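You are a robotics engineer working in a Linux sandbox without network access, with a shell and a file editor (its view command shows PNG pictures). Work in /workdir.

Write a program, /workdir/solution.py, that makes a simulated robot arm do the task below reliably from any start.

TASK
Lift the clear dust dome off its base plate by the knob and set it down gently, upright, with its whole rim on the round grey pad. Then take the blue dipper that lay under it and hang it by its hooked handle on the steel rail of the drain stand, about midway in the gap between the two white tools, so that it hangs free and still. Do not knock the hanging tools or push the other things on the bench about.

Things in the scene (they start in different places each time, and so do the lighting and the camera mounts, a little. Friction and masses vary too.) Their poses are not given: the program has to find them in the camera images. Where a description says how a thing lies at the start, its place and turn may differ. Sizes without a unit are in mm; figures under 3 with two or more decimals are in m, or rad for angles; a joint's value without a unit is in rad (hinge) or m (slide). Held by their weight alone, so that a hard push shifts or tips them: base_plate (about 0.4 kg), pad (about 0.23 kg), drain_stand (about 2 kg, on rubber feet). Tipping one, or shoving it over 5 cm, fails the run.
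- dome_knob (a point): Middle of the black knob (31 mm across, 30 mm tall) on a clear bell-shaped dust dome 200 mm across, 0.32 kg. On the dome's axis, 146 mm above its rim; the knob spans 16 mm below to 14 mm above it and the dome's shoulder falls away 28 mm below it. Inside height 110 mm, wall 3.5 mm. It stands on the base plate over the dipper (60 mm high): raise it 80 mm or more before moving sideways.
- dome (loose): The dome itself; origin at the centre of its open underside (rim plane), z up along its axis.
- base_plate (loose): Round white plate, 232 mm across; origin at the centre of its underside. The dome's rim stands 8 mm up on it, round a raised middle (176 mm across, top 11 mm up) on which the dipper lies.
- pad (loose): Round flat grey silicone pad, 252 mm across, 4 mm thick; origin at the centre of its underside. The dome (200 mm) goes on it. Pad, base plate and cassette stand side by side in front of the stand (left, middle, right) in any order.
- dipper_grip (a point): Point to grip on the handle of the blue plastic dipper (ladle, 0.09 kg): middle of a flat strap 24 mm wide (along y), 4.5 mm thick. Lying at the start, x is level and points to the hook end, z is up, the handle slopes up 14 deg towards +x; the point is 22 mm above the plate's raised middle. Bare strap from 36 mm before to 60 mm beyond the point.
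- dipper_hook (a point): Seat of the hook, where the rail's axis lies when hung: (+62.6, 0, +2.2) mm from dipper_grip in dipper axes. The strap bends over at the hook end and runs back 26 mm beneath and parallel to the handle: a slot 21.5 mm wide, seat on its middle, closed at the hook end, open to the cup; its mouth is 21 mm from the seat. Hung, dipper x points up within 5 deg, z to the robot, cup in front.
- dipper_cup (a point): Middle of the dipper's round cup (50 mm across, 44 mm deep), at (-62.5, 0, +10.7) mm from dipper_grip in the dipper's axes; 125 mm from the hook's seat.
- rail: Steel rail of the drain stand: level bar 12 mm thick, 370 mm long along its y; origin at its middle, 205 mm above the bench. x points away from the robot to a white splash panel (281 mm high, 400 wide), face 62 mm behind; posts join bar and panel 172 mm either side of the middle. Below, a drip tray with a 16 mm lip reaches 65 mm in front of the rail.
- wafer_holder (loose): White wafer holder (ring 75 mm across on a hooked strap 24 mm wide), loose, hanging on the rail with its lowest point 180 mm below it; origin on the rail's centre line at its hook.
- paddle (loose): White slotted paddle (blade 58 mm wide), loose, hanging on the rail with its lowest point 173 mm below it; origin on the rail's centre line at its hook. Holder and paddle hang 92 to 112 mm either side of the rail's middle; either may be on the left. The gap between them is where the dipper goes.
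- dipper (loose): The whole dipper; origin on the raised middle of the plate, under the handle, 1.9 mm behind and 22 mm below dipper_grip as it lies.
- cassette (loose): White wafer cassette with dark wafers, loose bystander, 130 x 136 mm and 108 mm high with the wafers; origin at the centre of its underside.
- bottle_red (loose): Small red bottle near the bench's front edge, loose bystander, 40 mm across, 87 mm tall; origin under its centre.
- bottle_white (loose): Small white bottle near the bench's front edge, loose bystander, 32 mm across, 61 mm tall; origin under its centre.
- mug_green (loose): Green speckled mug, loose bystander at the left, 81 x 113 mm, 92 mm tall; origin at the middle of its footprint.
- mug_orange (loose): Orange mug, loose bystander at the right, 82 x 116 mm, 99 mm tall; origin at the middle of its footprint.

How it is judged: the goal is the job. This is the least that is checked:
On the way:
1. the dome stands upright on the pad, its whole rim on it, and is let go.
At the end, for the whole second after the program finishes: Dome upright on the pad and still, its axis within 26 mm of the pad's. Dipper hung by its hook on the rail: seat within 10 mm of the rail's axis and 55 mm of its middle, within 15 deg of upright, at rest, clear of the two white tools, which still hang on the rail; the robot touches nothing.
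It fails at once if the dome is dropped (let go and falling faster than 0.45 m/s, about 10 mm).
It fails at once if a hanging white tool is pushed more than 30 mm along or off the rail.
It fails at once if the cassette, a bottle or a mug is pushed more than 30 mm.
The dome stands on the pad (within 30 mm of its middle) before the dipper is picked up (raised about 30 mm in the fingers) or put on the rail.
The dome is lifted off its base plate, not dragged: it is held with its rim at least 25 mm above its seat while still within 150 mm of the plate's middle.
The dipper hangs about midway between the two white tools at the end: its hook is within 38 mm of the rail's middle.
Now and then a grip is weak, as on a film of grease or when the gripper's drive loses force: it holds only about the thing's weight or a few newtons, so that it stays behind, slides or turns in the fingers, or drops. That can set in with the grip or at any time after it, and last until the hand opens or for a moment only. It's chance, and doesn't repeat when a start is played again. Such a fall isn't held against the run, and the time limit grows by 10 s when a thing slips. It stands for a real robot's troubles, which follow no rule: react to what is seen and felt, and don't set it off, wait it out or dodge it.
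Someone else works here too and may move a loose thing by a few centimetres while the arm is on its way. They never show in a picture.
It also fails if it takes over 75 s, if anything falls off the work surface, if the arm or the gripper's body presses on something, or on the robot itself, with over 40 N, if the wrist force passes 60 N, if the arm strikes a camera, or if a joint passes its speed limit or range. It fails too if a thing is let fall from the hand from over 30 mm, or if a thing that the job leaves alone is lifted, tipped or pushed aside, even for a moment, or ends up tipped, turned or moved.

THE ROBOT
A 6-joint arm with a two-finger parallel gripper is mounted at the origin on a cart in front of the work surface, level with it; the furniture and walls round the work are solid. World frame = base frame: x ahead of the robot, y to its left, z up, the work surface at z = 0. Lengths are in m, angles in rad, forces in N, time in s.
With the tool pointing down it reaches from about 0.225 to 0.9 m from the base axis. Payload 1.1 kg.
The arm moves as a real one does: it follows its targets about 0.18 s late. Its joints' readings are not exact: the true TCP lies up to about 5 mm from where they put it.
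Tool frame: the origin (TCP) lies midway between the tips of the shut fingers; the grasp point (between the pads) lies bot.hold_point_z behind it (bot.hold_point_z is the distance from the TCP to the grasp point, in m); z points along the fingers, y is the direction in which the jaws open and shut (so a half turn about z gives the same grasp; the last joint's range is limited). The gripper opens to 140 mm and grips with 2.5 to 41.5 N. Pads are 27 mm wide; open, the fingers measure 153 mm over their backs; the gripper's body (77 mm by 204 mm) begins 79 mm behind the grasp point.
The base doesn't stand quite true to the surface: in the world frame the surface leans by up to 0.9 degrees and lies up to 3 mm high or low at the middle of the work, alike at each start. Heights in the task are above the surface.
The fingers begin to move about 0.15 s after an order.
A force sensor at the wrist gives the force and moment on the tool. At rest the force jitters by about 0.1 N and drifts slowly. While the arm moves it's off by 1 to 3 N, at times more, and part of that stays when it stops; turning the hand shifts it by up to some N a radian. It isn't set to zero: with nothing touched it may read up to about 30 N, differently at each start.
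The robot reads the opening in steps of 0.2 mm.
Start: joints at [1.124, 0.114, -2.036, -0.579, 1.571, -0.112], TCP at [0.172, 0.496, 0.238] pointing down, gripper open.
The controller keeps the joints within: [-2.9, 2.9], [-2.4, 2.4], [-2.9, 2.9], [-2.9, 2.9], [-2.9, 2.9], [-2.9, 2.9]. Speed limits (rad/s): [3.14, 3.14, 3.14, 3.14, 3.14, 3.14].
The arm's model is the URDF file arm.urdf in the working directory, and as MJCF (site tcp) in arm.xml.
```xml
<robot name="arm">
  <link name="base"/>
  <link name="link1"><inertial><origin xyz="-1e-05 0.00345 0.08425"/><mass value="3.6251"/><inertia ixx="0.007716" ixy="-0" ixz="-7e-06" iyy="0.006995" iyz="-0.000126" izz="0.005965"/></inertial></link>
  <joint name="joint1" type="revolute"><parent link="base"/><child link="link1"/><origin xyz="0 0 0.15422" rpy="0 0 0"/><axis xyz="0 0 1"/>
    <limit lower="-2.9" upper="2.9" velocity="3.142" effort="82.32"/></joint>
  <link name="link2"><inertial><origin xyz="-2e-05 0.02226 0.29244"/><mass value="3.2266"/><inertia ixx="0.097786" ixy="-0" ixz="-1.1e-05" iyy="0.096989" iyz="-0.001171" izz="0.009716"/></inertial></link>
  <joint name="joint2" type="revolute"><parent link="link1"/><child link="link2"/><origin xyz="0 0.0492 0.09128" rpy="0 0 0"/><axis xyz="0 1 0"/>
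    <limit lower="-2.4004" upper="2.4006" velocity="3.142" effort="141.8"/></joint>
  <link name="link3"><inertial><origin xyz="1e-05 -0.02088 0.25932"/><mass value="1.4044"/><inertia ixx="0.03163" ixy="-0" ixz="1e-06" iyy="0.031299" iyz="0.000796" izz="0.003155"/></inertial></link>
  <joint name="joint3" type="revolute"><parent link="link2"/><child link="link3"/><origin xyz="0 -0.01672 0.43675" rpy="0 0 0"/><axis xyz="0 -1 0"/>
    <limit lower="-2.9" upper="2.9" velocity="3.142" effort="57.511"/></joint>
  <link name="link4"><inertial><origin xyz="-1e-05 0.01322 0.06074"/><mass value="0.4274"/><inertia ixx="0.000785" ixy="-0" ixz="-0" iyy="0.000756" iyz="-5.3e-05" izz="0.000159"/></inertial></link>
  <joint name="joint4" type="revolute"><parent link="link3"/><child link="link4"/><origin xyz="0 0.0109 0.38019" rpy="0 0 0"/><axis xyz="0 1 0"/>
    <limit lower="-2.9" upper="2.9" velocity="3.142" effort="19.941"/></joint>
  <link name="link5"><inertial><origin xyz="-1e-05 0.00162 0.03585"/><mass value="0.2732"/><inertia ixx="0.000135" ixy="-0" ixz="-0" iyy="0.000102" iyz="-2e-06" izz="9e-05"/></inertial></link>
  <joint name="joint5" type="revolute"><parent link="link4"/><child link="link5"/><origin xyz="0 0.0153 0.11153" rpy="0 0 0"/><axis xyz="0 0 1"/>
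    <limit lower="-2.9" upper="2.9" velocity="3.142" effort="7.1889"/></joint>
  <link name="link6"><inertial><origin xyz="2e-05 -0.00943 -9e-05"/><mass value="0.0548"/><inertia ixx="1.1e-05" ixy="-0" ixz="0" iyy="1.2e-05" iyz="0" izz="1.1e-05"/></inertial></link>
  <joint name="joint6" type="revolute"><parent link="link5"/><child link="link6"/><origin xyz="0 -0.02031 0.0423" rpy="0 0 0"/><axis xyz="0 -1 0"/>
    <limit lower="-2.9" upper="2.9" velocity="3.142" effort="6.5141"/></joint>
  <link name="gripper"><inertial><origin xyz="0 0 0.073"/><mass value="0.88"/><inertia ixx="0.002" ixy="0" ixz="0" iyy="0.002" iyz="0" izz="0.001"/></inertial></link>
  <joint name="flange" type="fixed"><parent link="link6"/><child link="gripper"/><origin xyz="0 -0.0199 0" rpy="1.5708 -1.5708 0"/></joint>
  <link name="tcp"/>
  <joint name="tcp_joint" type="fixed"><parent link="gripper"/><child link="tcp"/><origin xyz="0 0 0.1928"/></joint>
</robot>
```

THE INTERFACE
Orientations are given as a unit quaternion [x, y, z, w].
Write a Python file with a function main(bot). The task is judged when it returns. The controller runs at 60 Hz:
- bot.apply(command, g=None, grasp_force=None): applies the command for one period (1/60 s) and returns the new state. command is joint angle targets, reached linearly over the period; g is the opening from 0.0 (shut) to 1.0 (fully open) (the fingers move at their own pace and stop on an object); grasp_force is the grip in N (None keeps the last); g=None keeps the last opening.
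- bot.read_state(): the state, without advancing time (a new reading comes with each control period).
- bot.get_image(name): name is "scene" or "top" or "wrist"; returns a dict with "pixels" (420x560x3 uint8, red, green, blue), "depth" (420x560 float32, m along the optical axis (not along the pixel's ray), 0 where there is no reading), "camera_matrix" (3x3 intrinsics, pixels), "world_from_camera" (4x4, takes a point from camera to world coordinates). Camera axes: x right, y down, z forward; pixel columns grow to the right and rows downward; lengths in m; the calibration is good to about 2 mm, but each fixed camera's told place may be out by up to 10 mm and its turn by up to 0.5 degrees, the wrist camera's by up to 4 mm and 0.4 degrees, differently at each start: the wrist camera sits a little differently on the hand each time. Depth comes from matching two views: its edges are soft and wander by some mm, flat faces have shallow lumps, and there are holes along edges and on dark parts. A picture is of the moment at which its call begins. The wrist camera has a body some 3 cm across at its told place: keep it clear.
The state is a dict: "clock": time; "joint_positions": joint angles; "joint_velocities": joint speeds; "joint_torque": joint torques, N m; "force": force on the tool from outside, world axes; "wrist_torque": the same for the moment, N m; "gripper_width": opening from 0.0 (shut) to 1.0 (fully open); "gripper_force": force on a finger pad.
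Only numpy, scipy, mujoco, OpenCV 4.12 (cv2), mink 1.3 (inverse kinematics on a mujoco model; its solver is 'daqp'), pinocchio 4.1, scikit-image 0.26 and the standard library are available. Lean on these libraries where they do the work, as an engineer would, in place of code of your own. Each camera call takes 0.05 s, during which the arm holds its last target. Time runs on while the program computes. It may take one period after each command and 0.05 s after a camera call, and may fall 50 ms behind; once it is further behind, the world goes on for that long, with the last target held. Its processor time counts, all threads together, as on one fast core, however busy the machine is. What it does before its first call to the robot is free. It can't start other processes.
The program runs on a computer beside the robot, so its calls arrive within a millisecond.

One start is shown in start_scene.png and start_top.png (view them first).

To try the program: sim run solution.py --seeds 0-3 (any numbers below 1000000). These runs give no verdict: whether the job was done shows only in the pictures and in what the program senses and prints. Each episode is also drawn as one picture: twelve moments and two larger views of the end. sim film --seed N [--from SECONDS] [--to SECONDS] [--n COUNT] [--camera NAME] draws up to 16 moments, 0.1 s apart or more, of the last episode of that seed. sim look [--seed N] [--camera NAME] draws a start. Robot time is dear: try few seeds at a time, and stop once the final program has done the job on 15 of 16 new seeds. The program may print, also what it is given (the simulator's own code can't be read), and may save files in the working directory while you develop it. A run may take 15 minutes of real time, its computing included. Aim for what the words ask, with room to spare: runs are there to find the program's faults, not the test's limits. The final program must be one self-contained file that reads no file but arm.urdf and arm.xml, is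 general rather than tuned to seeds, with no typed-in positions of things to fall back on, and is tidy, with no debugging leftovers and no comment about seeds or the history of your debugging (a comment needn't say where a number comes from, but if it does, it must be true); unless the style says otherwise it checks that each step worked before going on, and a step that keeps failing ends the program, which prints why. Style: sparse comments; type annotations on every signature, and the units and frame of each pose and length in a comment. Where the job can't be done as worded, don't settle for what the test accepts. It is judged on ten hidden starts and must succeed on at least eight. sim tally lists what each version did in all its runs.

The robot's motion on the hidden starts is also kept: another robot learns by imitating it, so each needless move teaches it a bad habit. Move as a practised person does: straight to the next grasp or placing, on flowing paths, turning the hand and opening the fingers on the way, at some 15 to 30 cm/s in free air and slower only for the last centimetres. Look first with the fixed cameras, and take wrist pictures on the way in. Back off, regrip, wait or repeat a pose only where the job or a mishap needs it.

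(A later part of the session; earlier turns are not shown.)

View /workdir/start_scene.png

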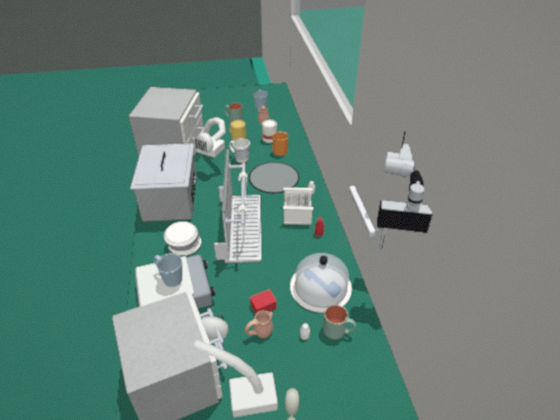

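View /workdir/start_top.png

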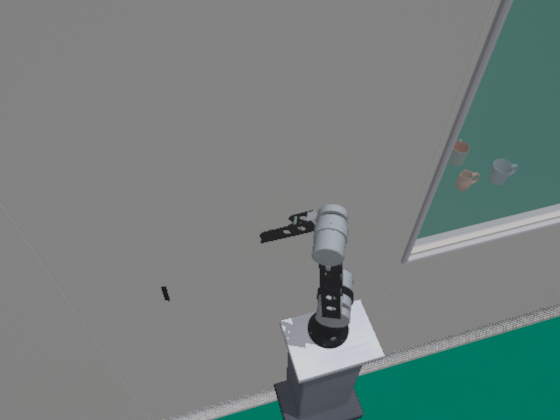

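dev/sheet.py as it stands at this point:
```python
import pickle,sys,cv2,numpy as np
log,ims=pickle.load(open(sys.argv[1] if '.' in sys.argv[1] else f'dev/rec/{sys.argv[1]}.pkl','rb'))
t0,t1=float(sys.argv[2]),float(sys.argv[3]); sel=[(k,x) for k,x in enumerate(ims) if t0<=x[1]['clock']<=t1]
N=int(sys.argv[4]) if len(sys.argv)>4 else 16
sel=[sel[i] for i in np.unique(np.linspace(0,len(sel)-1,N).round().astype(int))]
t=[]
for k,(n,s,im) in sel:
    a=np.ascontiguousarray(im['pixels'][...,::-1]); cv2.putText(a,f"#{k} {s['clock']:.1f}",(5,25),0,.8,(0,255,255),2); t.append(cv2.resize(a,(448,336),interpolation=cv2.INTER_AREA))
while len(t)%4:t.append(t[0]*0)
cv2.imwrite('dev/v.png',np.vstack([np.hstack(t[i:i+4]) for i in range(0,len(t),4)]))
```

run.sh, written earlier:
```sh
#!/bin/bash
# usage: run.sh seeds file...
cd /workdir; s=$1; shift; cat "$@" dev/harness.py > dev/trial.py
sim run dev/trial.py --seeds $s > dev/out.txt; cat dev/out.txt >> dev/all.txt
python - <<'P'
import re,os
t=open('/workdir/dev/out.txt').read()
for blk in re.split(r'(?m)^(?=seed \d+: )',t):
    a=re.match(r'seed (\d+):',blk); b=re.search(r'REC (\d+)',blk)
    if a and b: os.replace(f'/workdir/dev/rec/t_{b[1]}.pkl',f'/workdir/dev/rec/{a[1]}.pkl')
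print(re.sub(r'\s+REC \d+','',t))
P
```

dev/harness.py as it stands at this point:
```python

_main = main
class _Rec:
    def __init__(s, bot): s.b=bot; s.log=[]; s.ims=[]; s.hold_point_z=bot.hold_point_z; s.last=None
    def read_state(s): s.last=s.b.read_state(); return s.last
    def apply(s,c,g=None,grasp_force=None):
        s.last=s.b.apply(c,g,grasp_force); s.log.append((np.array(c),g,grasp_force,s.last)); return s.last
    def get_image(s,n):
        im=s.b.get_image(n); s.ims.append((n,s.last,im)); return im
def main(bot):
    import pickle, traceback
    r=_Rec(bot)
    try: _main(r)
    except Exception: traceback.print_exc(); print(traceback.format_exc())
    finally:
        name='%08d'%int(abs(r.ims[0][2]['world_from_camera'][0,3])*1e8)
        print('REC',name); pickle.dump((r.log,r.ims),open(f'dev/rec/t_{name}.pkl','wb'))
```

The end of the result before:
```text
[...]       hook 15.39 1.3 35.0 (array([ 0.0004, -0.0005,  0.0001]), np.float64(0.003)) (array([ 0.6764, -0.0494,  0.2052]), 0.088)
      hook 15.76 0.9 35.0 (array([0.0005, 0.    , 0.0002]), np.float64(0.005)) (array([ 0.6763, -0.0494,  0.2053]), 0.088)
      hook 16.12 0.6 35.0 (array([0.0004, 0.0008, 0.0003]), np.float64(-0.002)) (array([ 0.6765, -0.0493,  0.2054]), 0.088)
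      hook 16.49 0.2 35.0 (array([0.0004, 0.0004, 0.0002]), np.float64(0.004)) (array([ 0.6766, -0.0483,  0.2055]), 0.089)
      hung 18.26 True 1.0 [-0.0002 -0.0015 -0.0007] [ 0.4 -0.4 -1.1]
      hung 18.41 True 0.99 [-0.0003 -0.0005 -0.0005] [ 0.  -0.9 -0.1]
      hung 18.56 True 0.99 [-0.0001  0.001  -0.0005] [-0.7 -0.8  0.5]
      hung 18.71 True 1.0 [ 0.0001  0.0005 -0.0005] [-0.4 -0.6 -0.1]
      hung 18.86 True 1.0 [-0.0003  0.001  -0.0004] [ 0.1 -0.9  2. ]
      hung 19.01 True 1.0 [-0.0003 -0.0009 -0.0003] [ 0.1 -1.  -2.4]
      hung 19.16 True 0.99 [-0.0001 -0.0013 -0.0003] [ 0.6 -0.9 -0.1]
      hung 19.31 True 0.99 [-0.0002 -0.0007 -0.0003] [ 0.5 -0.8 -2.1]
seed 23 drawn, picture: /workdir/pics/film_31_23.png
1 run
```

```bash
cd /workdir; wc -l solution.py; df -h . | tail -1; rm -f dev/rec/*; python - <<'E'
s=open('dev/harness.py').read()
s=s.replace("pickle.dump((r.log,r.ims),open(f'dev/rec/t_{name}.pkl','wb'))","""import os; os.makedirs(f'dev/rec/t_{name}',exist_ok=True); pickle.dump(r.log,open(f'dev/rec/t_{name}/log.pkl','wb'))
        for k in range(0,len(r.ims),20): pickle.dump(r.ims[k:k+20],open(f'dev/rec/t_{name}/im{k:04d}.pkl','wb'))""")
open('dev/harness.py','w').write(s)
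s=open('dev/run.sh').read()
s=s.replace("os.replace(f'/workdir/dev/rec/t_{b[1]}.pkl',f'/workdir/dev/rec/{a[1]}.pkl')","shutil.rmtree(f'/workdir/dev/rec/{a[1]}',True); os.replace(f'/workdir/dev/rec/t_{b[1]}',f'/workdir/dev/rec/{a[1]}')").replace("import re,os","import re,os,shutil")
s=s.replace("print(re.sub(r'\\s+REC \\d+','',t))","t=re.sub(r'\\s+REC \\d+','',t).replace('array','').replace('np.float64','')\nprint('\\n'.join(l for l in t.split('\\n') if os.environ.get('V') or not re.match(r'\\s+(carry|dipper|hook|hung|corr) ',l)))")
open('dev/run.sh','w').write(s)
open('dev/rec_io.py','w').write('''import pickle,glob
def load(k):
    return pickle.load(open(f'/workdir/dev/rec/{k}/log.pkl','rb')),[x for f in sorted(glob.glob(f'/workdir/dev/rec/{k}/im*.pkl')) for x in pickle.load(open(f,'rb'))]
''')
s=open('dev/sheet.py').read().split('\n'); s[1]="from rec_io import load; log,ims=load(sys.argv[1])"; open('dev/sheet.py','w').write('\n'.join(s))
E
sim film --seed 23 --from 10 --to 18.5 --n 16 --camera wrist
```

View /workdir/pics/film_31_23.png

```text
997 solution.py
/dev/vda        252G  2.6G   79G   4% /
picture: /workdir/pics/part_0_23.png
```

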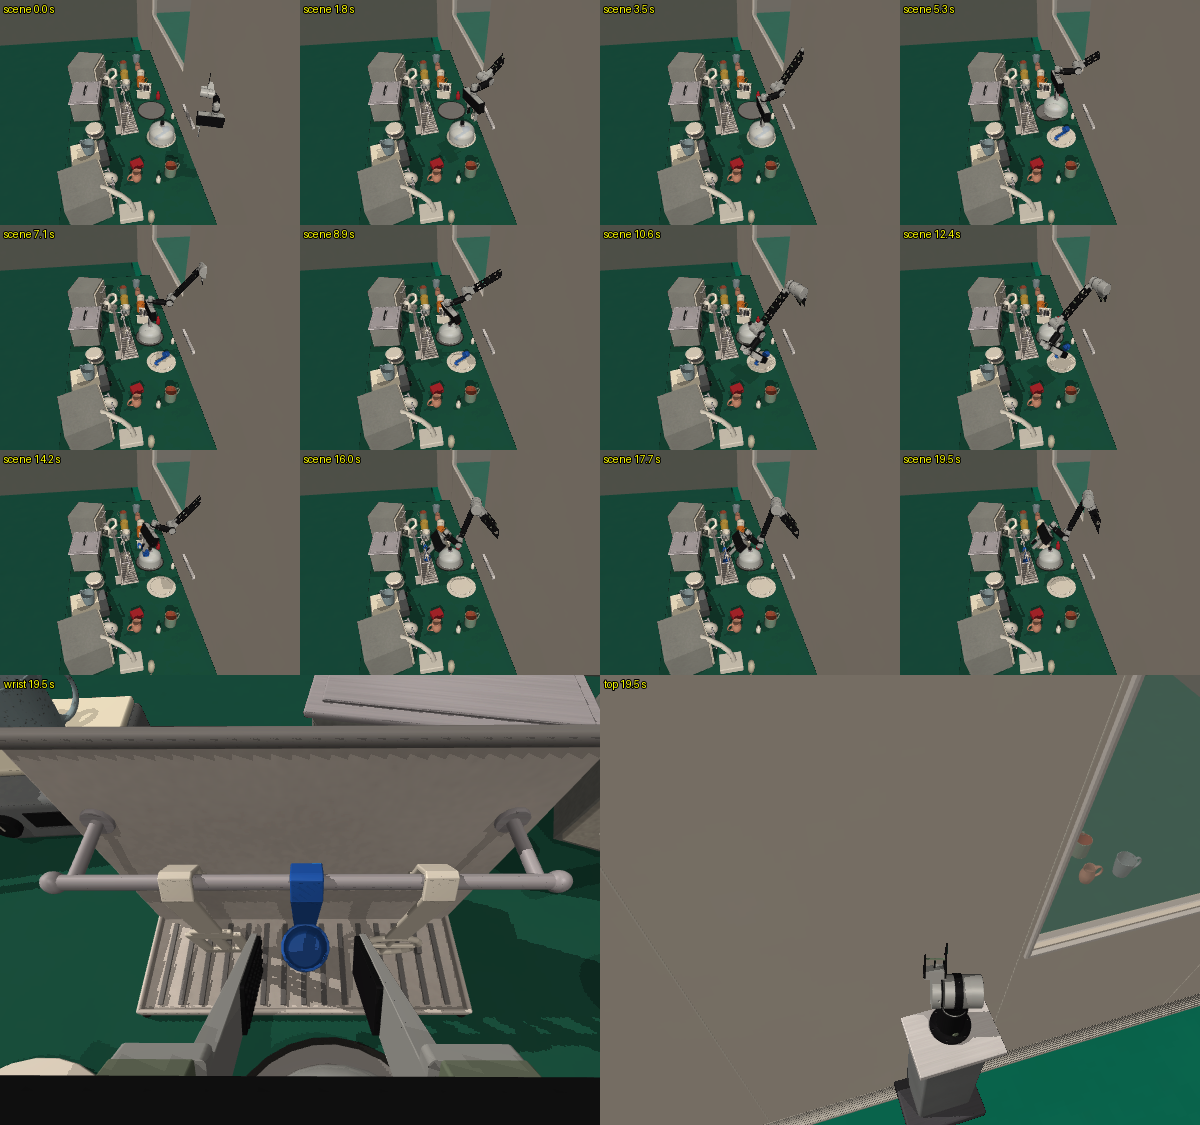

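```bash
cd /workdir; dev/run.sh 0,4,5,10 solution.py || true; dev/run.sh 11-14 solution.py
```

```text
seed 0: ran (20.59 s, 0.06 s of it while the program computed)
  peaks (forces smoothed over 0.04 s; joint_speed as a share of its limit): {'wrist_N': 4.36, 'joint_speed': 0.47}
  printed:
      landed 6.88 [ 0.0014 -0.0003  0.0016]
      released 7.26 [ 0.0004 -0.      0.0011] 0.017
      gaps [68. 65. 62. 60. 58. 57. 56. 53. 38.] [-26. -24. -30. -31.  -7.  -4.   6.  17.  14.]
      gaps [68. 65. 62. 60. 58. 57. 56. 53. 38.] [-31. -31. -18.   4.   6.  17.  21.  17.  14.]
      grasp 7.26 [ 45.   7. -35.] 0.0212 [0.377 0.226 0.031] [ 0.648 -0.027  0.202]
      path 0.0 0.056 0.056
      path 0.0 0.0212 0.0212
seed 4: ran (24.39 s, 0.06 s of it while the program computed)
  peaks (forces smoothed over 0.04 s; joint_speed as a share of its limit): {'wrist_N': 33.4, 'joint_speed': 0.34}
  printed:
      landed 9.54 [0.0007 0.0005 0.001 ]
      released 9.93 [-0.      0.0003  0.001 ] 0.017
      gaps [ 68.  59.  50.  40.  30.  19.   7.  -5. -17.] [-26. -30. -30. -30. -21. -17.  -3.  17.  14.]
      gaps [ 68.  59.  50.  40.  30.  19.   7.  -5. -17.] [-31. -32. -20.  -9.  -6.   9.  21.  17.  14.]
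      gaps [ 68.  59.  50.  40.  30.  19.   7.  -5. -17.] [-33.  -9.  -3.   6.  21.  26.  21.  18.  15.]
      grasp 9.93 [ 35.  14. -67.] 0.021 [ 0.417 -0.334  0.026] [0.657 0.114 0.2  ]
      path 0.0 0.0299 0.0298
      path 0.0 0.0213 0.021
seed 5: ran (23.57 s, 0.06 s of it while the program computed)
  peaks (forces smoothed over 0.04 s; joint_speed as a share of its limit): {'wrist_N': 16.54, 'joint_speed': 0.55}
  printed:
      landed 9.47 [0.0016 0.0002 0.0015]
      released 9.86 [-0.0005 -0.      0.0014] 0.012
      gaps [54. 53. 52. 49. 42. 33. 16.  8. 13.] [-32. -31. -29. -11.  11.  27.  21.  17.  14.]
      grasp 9.86 [40.  0. 34.] 0.0268 [ 0.512 -0.252  0.027] [0.671 0.052 0.2  ]
      path 0.0 0.0282 0.033
      path 0.0 0.0268 0.0268
seed 10: ran (10.25 s, 0.05 s of it while the program computed)
  peaks (forces smoothed over 0.04 s; joint_speed as a share of its limit): {'wrist_N': 3.43, 'joint_speed': 0.31}
  printed:
      landed 8.47 [ 0.0025 -0.0018  0.0045]
      released 8.85 [ 0.001  -0.      0.0008] 0.007
    Stopped: the dipper is not to be seen.
seed 0 drawn, picture: /workdir/pics/film_35_0.png
seed 4 drawn, picture: /workdir/pics/film_35_4.png
seed 5 drawn, picture: /workdir/pics/film_35_5.png
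seed 10 drawn, picture: /workdir/pics/film_35_10.png
4 run

seed 11: ran (21.57 s)
  peaks (forces smoothed over 0.04 s; joint_speed as a share of its limit): {'wrist_N': 5.64, 'joint_speed': 0.6}
  printed:
      landed 8.0 [-0.0001  0.0011  0.0018]
      released 8.38 [-0.0003 -0.0002  0.0006] 0.01
      gaps [54. 49. 45. 35. 26. 19. 11.  8.  5.] [15. 37. 45. 39. 33. 27. 21. 17. 14.]
      grasp 8.38 [35.  0. 42.] 0.0256 [ 0.465 -0.053  0.031] [0.672 0.087 0.202]
      path 0.0 0.0252 0.0256
      path 0.0 0.0268 0.0268
seed 12: ran (22.95 s)
  peaks (forces smoothed over 0.04 s; joint_speed as a share of its limit): {'wrist_N': 11.89, 'joint_speed': 0.49}
  printed:
      landed 8.62 [0.0013 0.0004 0.0012]
      released 9.0 [ 0.     -0.      0.0011] 0.011
      gaps [68. 56. 44. 34. 27. 24. 20.  9. -3.] [17. 40. 45. 39. 33. 27. 21. 17. 14.]
      grasp 9.0 [ 35.   0. -66.] 0.0271 [ 0.47  -0.077  0.031] [0.691 0.068 0.204]
      path 0.0 0.0271 0.0271
      path 0.0 0.0211 0.0211
seed 13: ran (27.03 s, 0.05 s of it while the program computed)
  peaks (forces smoothed over 0.04 s; joint_speed as a share of its limit): {'wrist_N': 7.82, 'joint_speed': 0.42}; upsets: ['pad was moved 32 mm at 9.6 s']
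  printed:
      landed 11.27 [ 0.0065  0.0097 -0.0001]
      released 11.65 [0.0088 0.0072 0.0013] 0.012
      gaps [35. 31. 27. 22. 20. 18. 18. 18. 18.] [-30. -31. -32. -16.   7.  27.  21.  17.  14.]
      gaps [35. 31. 27. 22. 20. 18. 18. 18. 18.] [-31. -27.  -4.  18.  32.  26.  21.  17.  14.]
      grasp 11.65 [40.  0. 41.] 0.0185 [ 0.452 -0.412  0.031] [0.678 0.077 0.204]
      path 0.0 0.0185 0.0185
      path 0.0 0.0175 0.0175
seed 14: ran (15.72 s, 0.16 s of it while the program computed)
  peaks (forces smoothed over 0.04 s; joint_speed as a share of its limit): {'wrist_N': 4.59, 'joint_speed': 0.19}
  printed:
      landed 8.35 [ 0.0004 -0.0004  0.0023]
      released 8.73 [-0.0002  0.0001  0.0015] 0.016
      gaps [65. 58. 52. 46. 39. 33. 27. 22. 17.] [-5.  4. 17. 31. 33. 27. 21. 17. 14.]
      grasp 8.73 [35.  0. 91.] 0.0328 [0.527 0.254 0.03 ] [ 0.669 -0.125  0.202]
      path 0.0 0.0394 0.0394
      path 0.0 0.0329 0.0328
    Stopped: the dipper left the fingers.
seed 11 drawn, picture: /workdir/pics/film_39_11.png
seed 12 drawn, picture: /workdir/pics/film_39_12.png
seed 13 drawn, picture: /workdir/pics/film_39_13.png
seed 14 drawn, picture: /workdir/pics/film_39_14.png
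4 run
```

```bash
cd /workdir; cat > dev/seg.sh <<'E'
python - "$@" <<'P'
import re,sys
t=open('/workdir/dev/all.txt').read()
b=[x for x in re.split(r'(?m)^(?=seed \d+: )',t) if x.startswith(f'seed {sys.argv[1]}: ')][-1]
print('\n'.join(l for l in b.replace('array','').replace('np.float64','').split('\n') if re.search(sys.argv[2],l)))
P
E
cat > dev/force.py <<'E'
import sys; sys.path.insert(0,'/workdir/dev')
from rec_io import load
import numpy as np,mujoco
np.set_printoptions(precision=4,suppress=True,linewidth=150)
m=mujoco.MjModel.from_xml_path('/workdir/arm.xml'); d=mujoco.MjData(m)
def fk(q): d.qpos[:]=q; mujoco.mj_kinematics(m,d); return d.site_xpos[0].copy()*1e3
log,ims=load(sys.argv[1]);t0,t1=map(float,sys.argv[2:4]);st=int(sys.argv[4]) if len(sys.argv)>4 else 4
L=[x for x in log if t0<=x[3]['clock']<=t1];f0=L[0][3]['force']
for c,g,f,s in L[::st]: print(f"{s['clock']:.2f}",fk(s['joint_positions']).round(1),(fk(c)-fk(s['joint_positions'])).round(1),f"w {s['gripper_width']*140:.1f} gf {s['gripper_force']:.1f}",(s['force']-f0).round(1))
E
bash dev/seg.sh 14 'hook|dipper'; python dev/force.py 14 12 16 8; bash dev/seg.sh 13 'carry|hung'; bash dev/seg.sh 4 'hook|hung'; bash dev/seg.sh 10 carry;  bash dev/seg.sh 0 hung
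python - <<'E'
import sys; sys.path.insert(0,'/workdir/dev')
from rec_io import load
import numpy as np
for k in (4,5,12,13):
    log,_=load(k);F=np.array([x[3]['force'] for x in log]);t=np.array([x[3]['clock'] for x in log]);D=np.linalg.norm(F[30:]-F[:-30],axis=1);i=np.where(D>8)[0];print(k,np.unique(t[30:][i].round(1)))
E
python dev/sheet.py 14 11.5 16 12
```

View /workdir/dev/v.png

```text
      dipper 9.15 None
      dipper 9.52 None
      dipper 9.88 None
      dipper 10.25 None
      dipper 10.62 None
      dipper 10.98 None
      dipper 11.35 None
      dipper 11.72 None
      dipper 12.08 (([0.5304, 0.2481, 0.0307]), ([ 0.235, -0.006,  0.972]), 1.595)
      dipper 12.45 (([0.5306, 0.2482, 0.0315]), ([0.24 , 0.043, 0.97 ]), 1.592)
      dipper 12.82 (([0.5316, 0.2484, 0.0316]), ([ 0.245, -0.012,  0.97 ]), 1.606)
      dipper 13.18 (([0.5311, 0.2486, 0.0318]), ([ 0.243, -0.007,  0.97 ]), 1.626)
      hook 14.17 5.2 2.5 (([0.0011, 0.0008, 0.0012]), (0.002)) None
    Stopped: the dipper left the fingers.
12.00 [518.  186.8 196.3] [  5.2  33.3 -15.8] w 60.1 gf 0.0 [0. 0. 0.]
12.18 [523.4 221.  178.8] [  3.6  20.9 -24.1] w 60.1 gf 0.0 [ 1.   1.3 -3.5]
12.32 [526.6 236.6 160.7] [  3.5   4.6 -31.5] w 60.1 gf 0.0 [ 0.9  1.8 -2. ]
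12.45 [530.1 241.  137.5] [  0.5  -0.5 -35.1] w 60.1 gf 0.0 [ 1.1  1.  -2.5]
12.63 [530.5 240.4 106. ] [  0.1   0.2 -25.7] w 60.1 gf 0.0 [ 0.   0.3 -1.1]
12.77 [529.9 241.   86.4] [  0.7  -0.4 -22.2] w 60.1 gf 0.0 [ 2.2  2.  -1.6]
12.95 [530.4 240.9  63.5] [  0.5  -0.2 -15.4] w 60.1 gf 0.0 [ 0.3  0.3 -1.4]
13.08 [532.3 241.2  52.2] [ -0.4  -0.4 -13.9] w 60.1 gf 0.0 [ 0.9  1.  -2.8]
13.27 [532.6 240.3  38. ] [-0.6  0.6 -8.7] w 60.1 gf 0.0 [ 0.8  0.2 -2.6]
13.40 [532.6 240.4  31.5] [-1.1  0.6 -5. ] w 60.1 gf 0.0 [ 0.3 -0.1 -2.7]
13.53 [532.1 240.8  27.7] [-0.5  0.3 -1.4] w 60.1 gf 0.0 [ 0.5  0.4 -2.3]
13.67 [531.8 241.1  26.8] [-0.2  0.  -0.5] w 57.6 gf 0.0 [ 0.9  0.4 -2.2]
13.80 [531.8 241.2  26.7] [-0.3 -0.1 -0.4] w 32.8 gf 0.0 [ 0.8  0.3 -2.2]
13.93 [531.8 241.2  26.6] [-0.2 -0.1 -0.1] w 23.4 gf 35.0 [ 0.6  0.4 -1.7]
14.07 [531.8 241.2  26.6] [-0.2 -0.1  5.1] w 23.9 gf 11.0 [ 0.8  0.5 -1.8]
14.25 [530.8 240.6  32.9] [ 0.7  0.5 14.1] w 23.9 gf 2.4 [ 1.9  1.  -2.7]
      carry 5.93 [ 0.0012  0.0027 -0.0002] 35.0 None
      carry 6.3 [ 0.0009  0.0025 -0.0001] 35.0 None
      carry 6.67 [ 0.0005  0.0026 -0.0002] 35.0 None
      carry 7.03 [ 0.0006  0.0026 -0.0001] 35.0 None
      carry 7.4 [ 0.0007  0.0024 -0.0001] 35.0 None
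      carry 7.77 [ 0.0006  0.0021 -0.    ] 35.0 [4.103e-01 3.342e-01 3.000e-04]
      carry 8.13 [ 0.0013  0.0021 -0.    ] 35.0 [ 4.099e-01  3.340e-01 -2.000e-04]
      carry 8.5 [ 0.0003  0.0022 -0.    ] 35.0 [ 4.078e-01  3.315e-01 -4.000e-04]
      carry 8.87 [ 0.0005  0.002  -0.0001] 35.0 [ 0.4091  0.3266 -0.0005]
      carry 9.23 [ 0.0002  0.0019 -0.0001] 35.0 [ 4.095e-01  3.254e-01 -3.000e-04]
      carry 9.6 [0.0007 0.0021 0.0001] 35.0 None
      carry 9.97 [0.0003 0.002  0.0001] 35.0 None
      carry 10.33 [0.0004 0.002  0.0001] 35.0 None
      carry 10.7 [0.0003 0.002  0.    ] 35.0 [0.393  0.3024 0.0008]
      carry 11.07 [ 0.0002  0.002  -0.0001] 35.0 [0.3932 0.3024 0.0008]
      hung 24.53 True 0.98 [-0.0003 -0.0029 -0.0005] [ 0.7 -1.7  1.2]
      hung 24.68 True 0.98 [-0.0002 -0.0001 -0.0006] [-0.9 -2.1 -1.9]
      hung 24.83 True 0.98 [ 0.     -0.0031 -0.0005] [ 0.7 -1.6  1.7]
      hung 24.98 True 0.98 [-0.     -0.0031 -0.0006] [ 0.3 -1.7  1.4]
      hung 25.13 True 0.98 [ 0.0001 -0.0023 -0.0004] [ 0.2 -1.7  0.6]
      hung 25.28 True 0.99 [-0.     -0.0016 -0.0005] [-0.3 -1.9  1.6]
      hung 25.43 True 0.98 [ 0.0001 -0.0007 -0.0004] [-0.5 -1.7 -1.1]
      hung 25.58 True 0.98 [-0.0002 -0.0023 -0.0004] [-0.1 -1.9 -0. ]
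      hook 14.89 5.2 35.0 (([ 0.    , -0.0001,  0.    ]), (0.0)) None
      hook 15.26 4.8 35.0 (([-0.    ,  0.0005, -0.0001]), (0.0)) None
      hook 15.62 4.5 35.0 (([-0.0002,  0.    , -0.0001]), (0.0)) None
      hook 15.99 4.2 35.0 (([-0.    ,  0.0011, -0.0002]), (-0.001)) None
      hook 16.36 3.8 35.0 (([-0.    ,  0.0009, -0.0001]), (0.0)) None
      hook 16.73 3.4 35.0 (([-0.    , -0.0001, -0.0001]), (-0.003)) None
      hook 17.09 3.1 35.0 (([-0.    ,  0.0009,  0.    ]), (-0.0)) None
      hook 17.46 2.8 35.0 (([-0.    , -0.0002, -0.0001]), (0.001)) (([0.6581, 0.1057, 0.2   ]), 0.051)
      hook 17.82 2.4 8.2 (([-0.004 ,  0.0005, -0.0011]), (0.052)) (([0.6592, 0.1087, 0.1999]), 0.052)
      hook 18.19 2.0 35.0 (([-0.0042,  0.0007, -0.0011]), (0.056)) (([0.6603, 0.1088, 0.2004]), 0.052)
      hook 18.56 1.7 35.0 (([-0.0041,  0.0003, -0.0011]), (0.054)) (([0.6608, 0.1088, 0.201 ]), 0.051)
      hook 18.93 1.4 35.0 (([-0.0042,  0.0007, -0.001 ]), (0.057)) (([0.6609, 0.1088, 0.2012]), 0.05)
      hook 19.29 1.0 35.0 (([-0.0043,  0.0008, -0.0011]), (0.057)) (([0.6609, 0.1088, 0.2013]), 0.05)
      hook 19.66 0.7 35.0 (([-0.0043, -0.0011, -0.0011]), (0.056)) (([0.661 , 0.1088, 0.2013]), 0.051)
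      hook 20.02 0.3 35.0 (([-0.0042, -0.0002, -0.0011]), (0.06)) (([0.6612, 0.1088, 0.2014]), 0.052)
      hung 21.89 True 0.99 [-0.0002  0.0001 -0.0004] [-0.2 -1.3  1.3]
      hung 22.04 True 0.99 [-0.0003 -0.0016 -0.0001] [0.  4.2 0.8]
      hung 22.19 True 0.99 [-0.0002 -0.0006 -0.0004] [-0.   1.  -0.1]
      hung 22.34 True 1.0 [-0.0001  0.0006 -0.0002] [-0.5 -4.   0.5]
      hung 22.49 True 1.0 [ 0.0001  0.0007 -0.0003] [-0.6 -3.6  0.4]
      hung 22.64 True 1.0 [-0.      0.0002 -0.0002] [-0.4 -0.8  0.7]
      hung 22.79 True 1.0 [ 0.      0.     -0.0007] [-0.3 -0.2  0. ]
      hung 22.94 True 0.99 [ 0.0001 -0.0012 -0.0002] [-0.1 -0.6 -2. ]
      carry 5.82 [ 0.001  -0.004  -0.0001] 35.0 [ 0.4686 -0.0389  0.0014]
      carry 6.18 [ 0.001  -0.0037 -0.0001] 35.0 [ 0.4683 -0.0385  0.0013]
      carry 6.55 [ 0.0009 -0.0038 -0.    ] 35.0 [ 0.4676 -0.038   0.0011]
      carry 6.92 [ 0.0009 -0.0038 -0.    ] 35.0 [ 4.656e-01 -4.370e-02  3.000e-04]
      carry 7.28 [ 0.0006 -0.0039 -0.0001] 35.0 [ 4.658e-01 -4.460e-02 -3.000e-04]
      carry 7.65 [ 0.0012 -0.004  -0.0001] 35.0 [ 0.4654 -0.044  -0.0008]
      carry 8.02 [ 0.0008 -0.0038 -0.0001] 35.0 [ 0.4657 -0.0434 -0.0007]
      carry 8.38 [ 0.0014 -0.0037  0.0079] 22.7 [ 0.466  -0.0433 -0.0007]
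      hung 18.09 True 0.99 [-0.0001  0.0005 -0.0003] [-0.3 -2.  -0.4]
      hung 18.24 True 1.0 [-0.0002 -0.0003 -0.0004] [ 0.5 -2.  -0.1]
      hung 18.39 True 1.0 [-0.      0.0012 -0.0003] [-0.5 -1.8  0.3]
      hung 18.54 True 1.0 [ 0.0003  0.0013 -0.0003] [-0.3 -1.7  0. ]
      hung 18.69 True 0.99 [-0.0002  0.001  -0.0003] [-0.3 -2.1 -0.8]
      hung 18.84 True 1.0 [-0.0001 -0.0014 -0.0003] [ 1.  -1.8 -0.1]
      hung 18.99 True 1.0 [-0.0002  0.0016 -0.0003] [-0.4 -2.2 -0.7]
      hung 19.14 True 1.0 [ 0.      0.0009 -0.0002] [-0.3 -2.   0.2]
4 [ 9.5  9.6  9.7 10.1 10.2 10.3]
5 [ 9.5  9.6 10.  10.1 10.2]
12 [8.6 8.7 8.8 9.2 9.3]
13 [ 6.2 11.  11.1 11.2 11.3 11.4 11.6 11.9]
```

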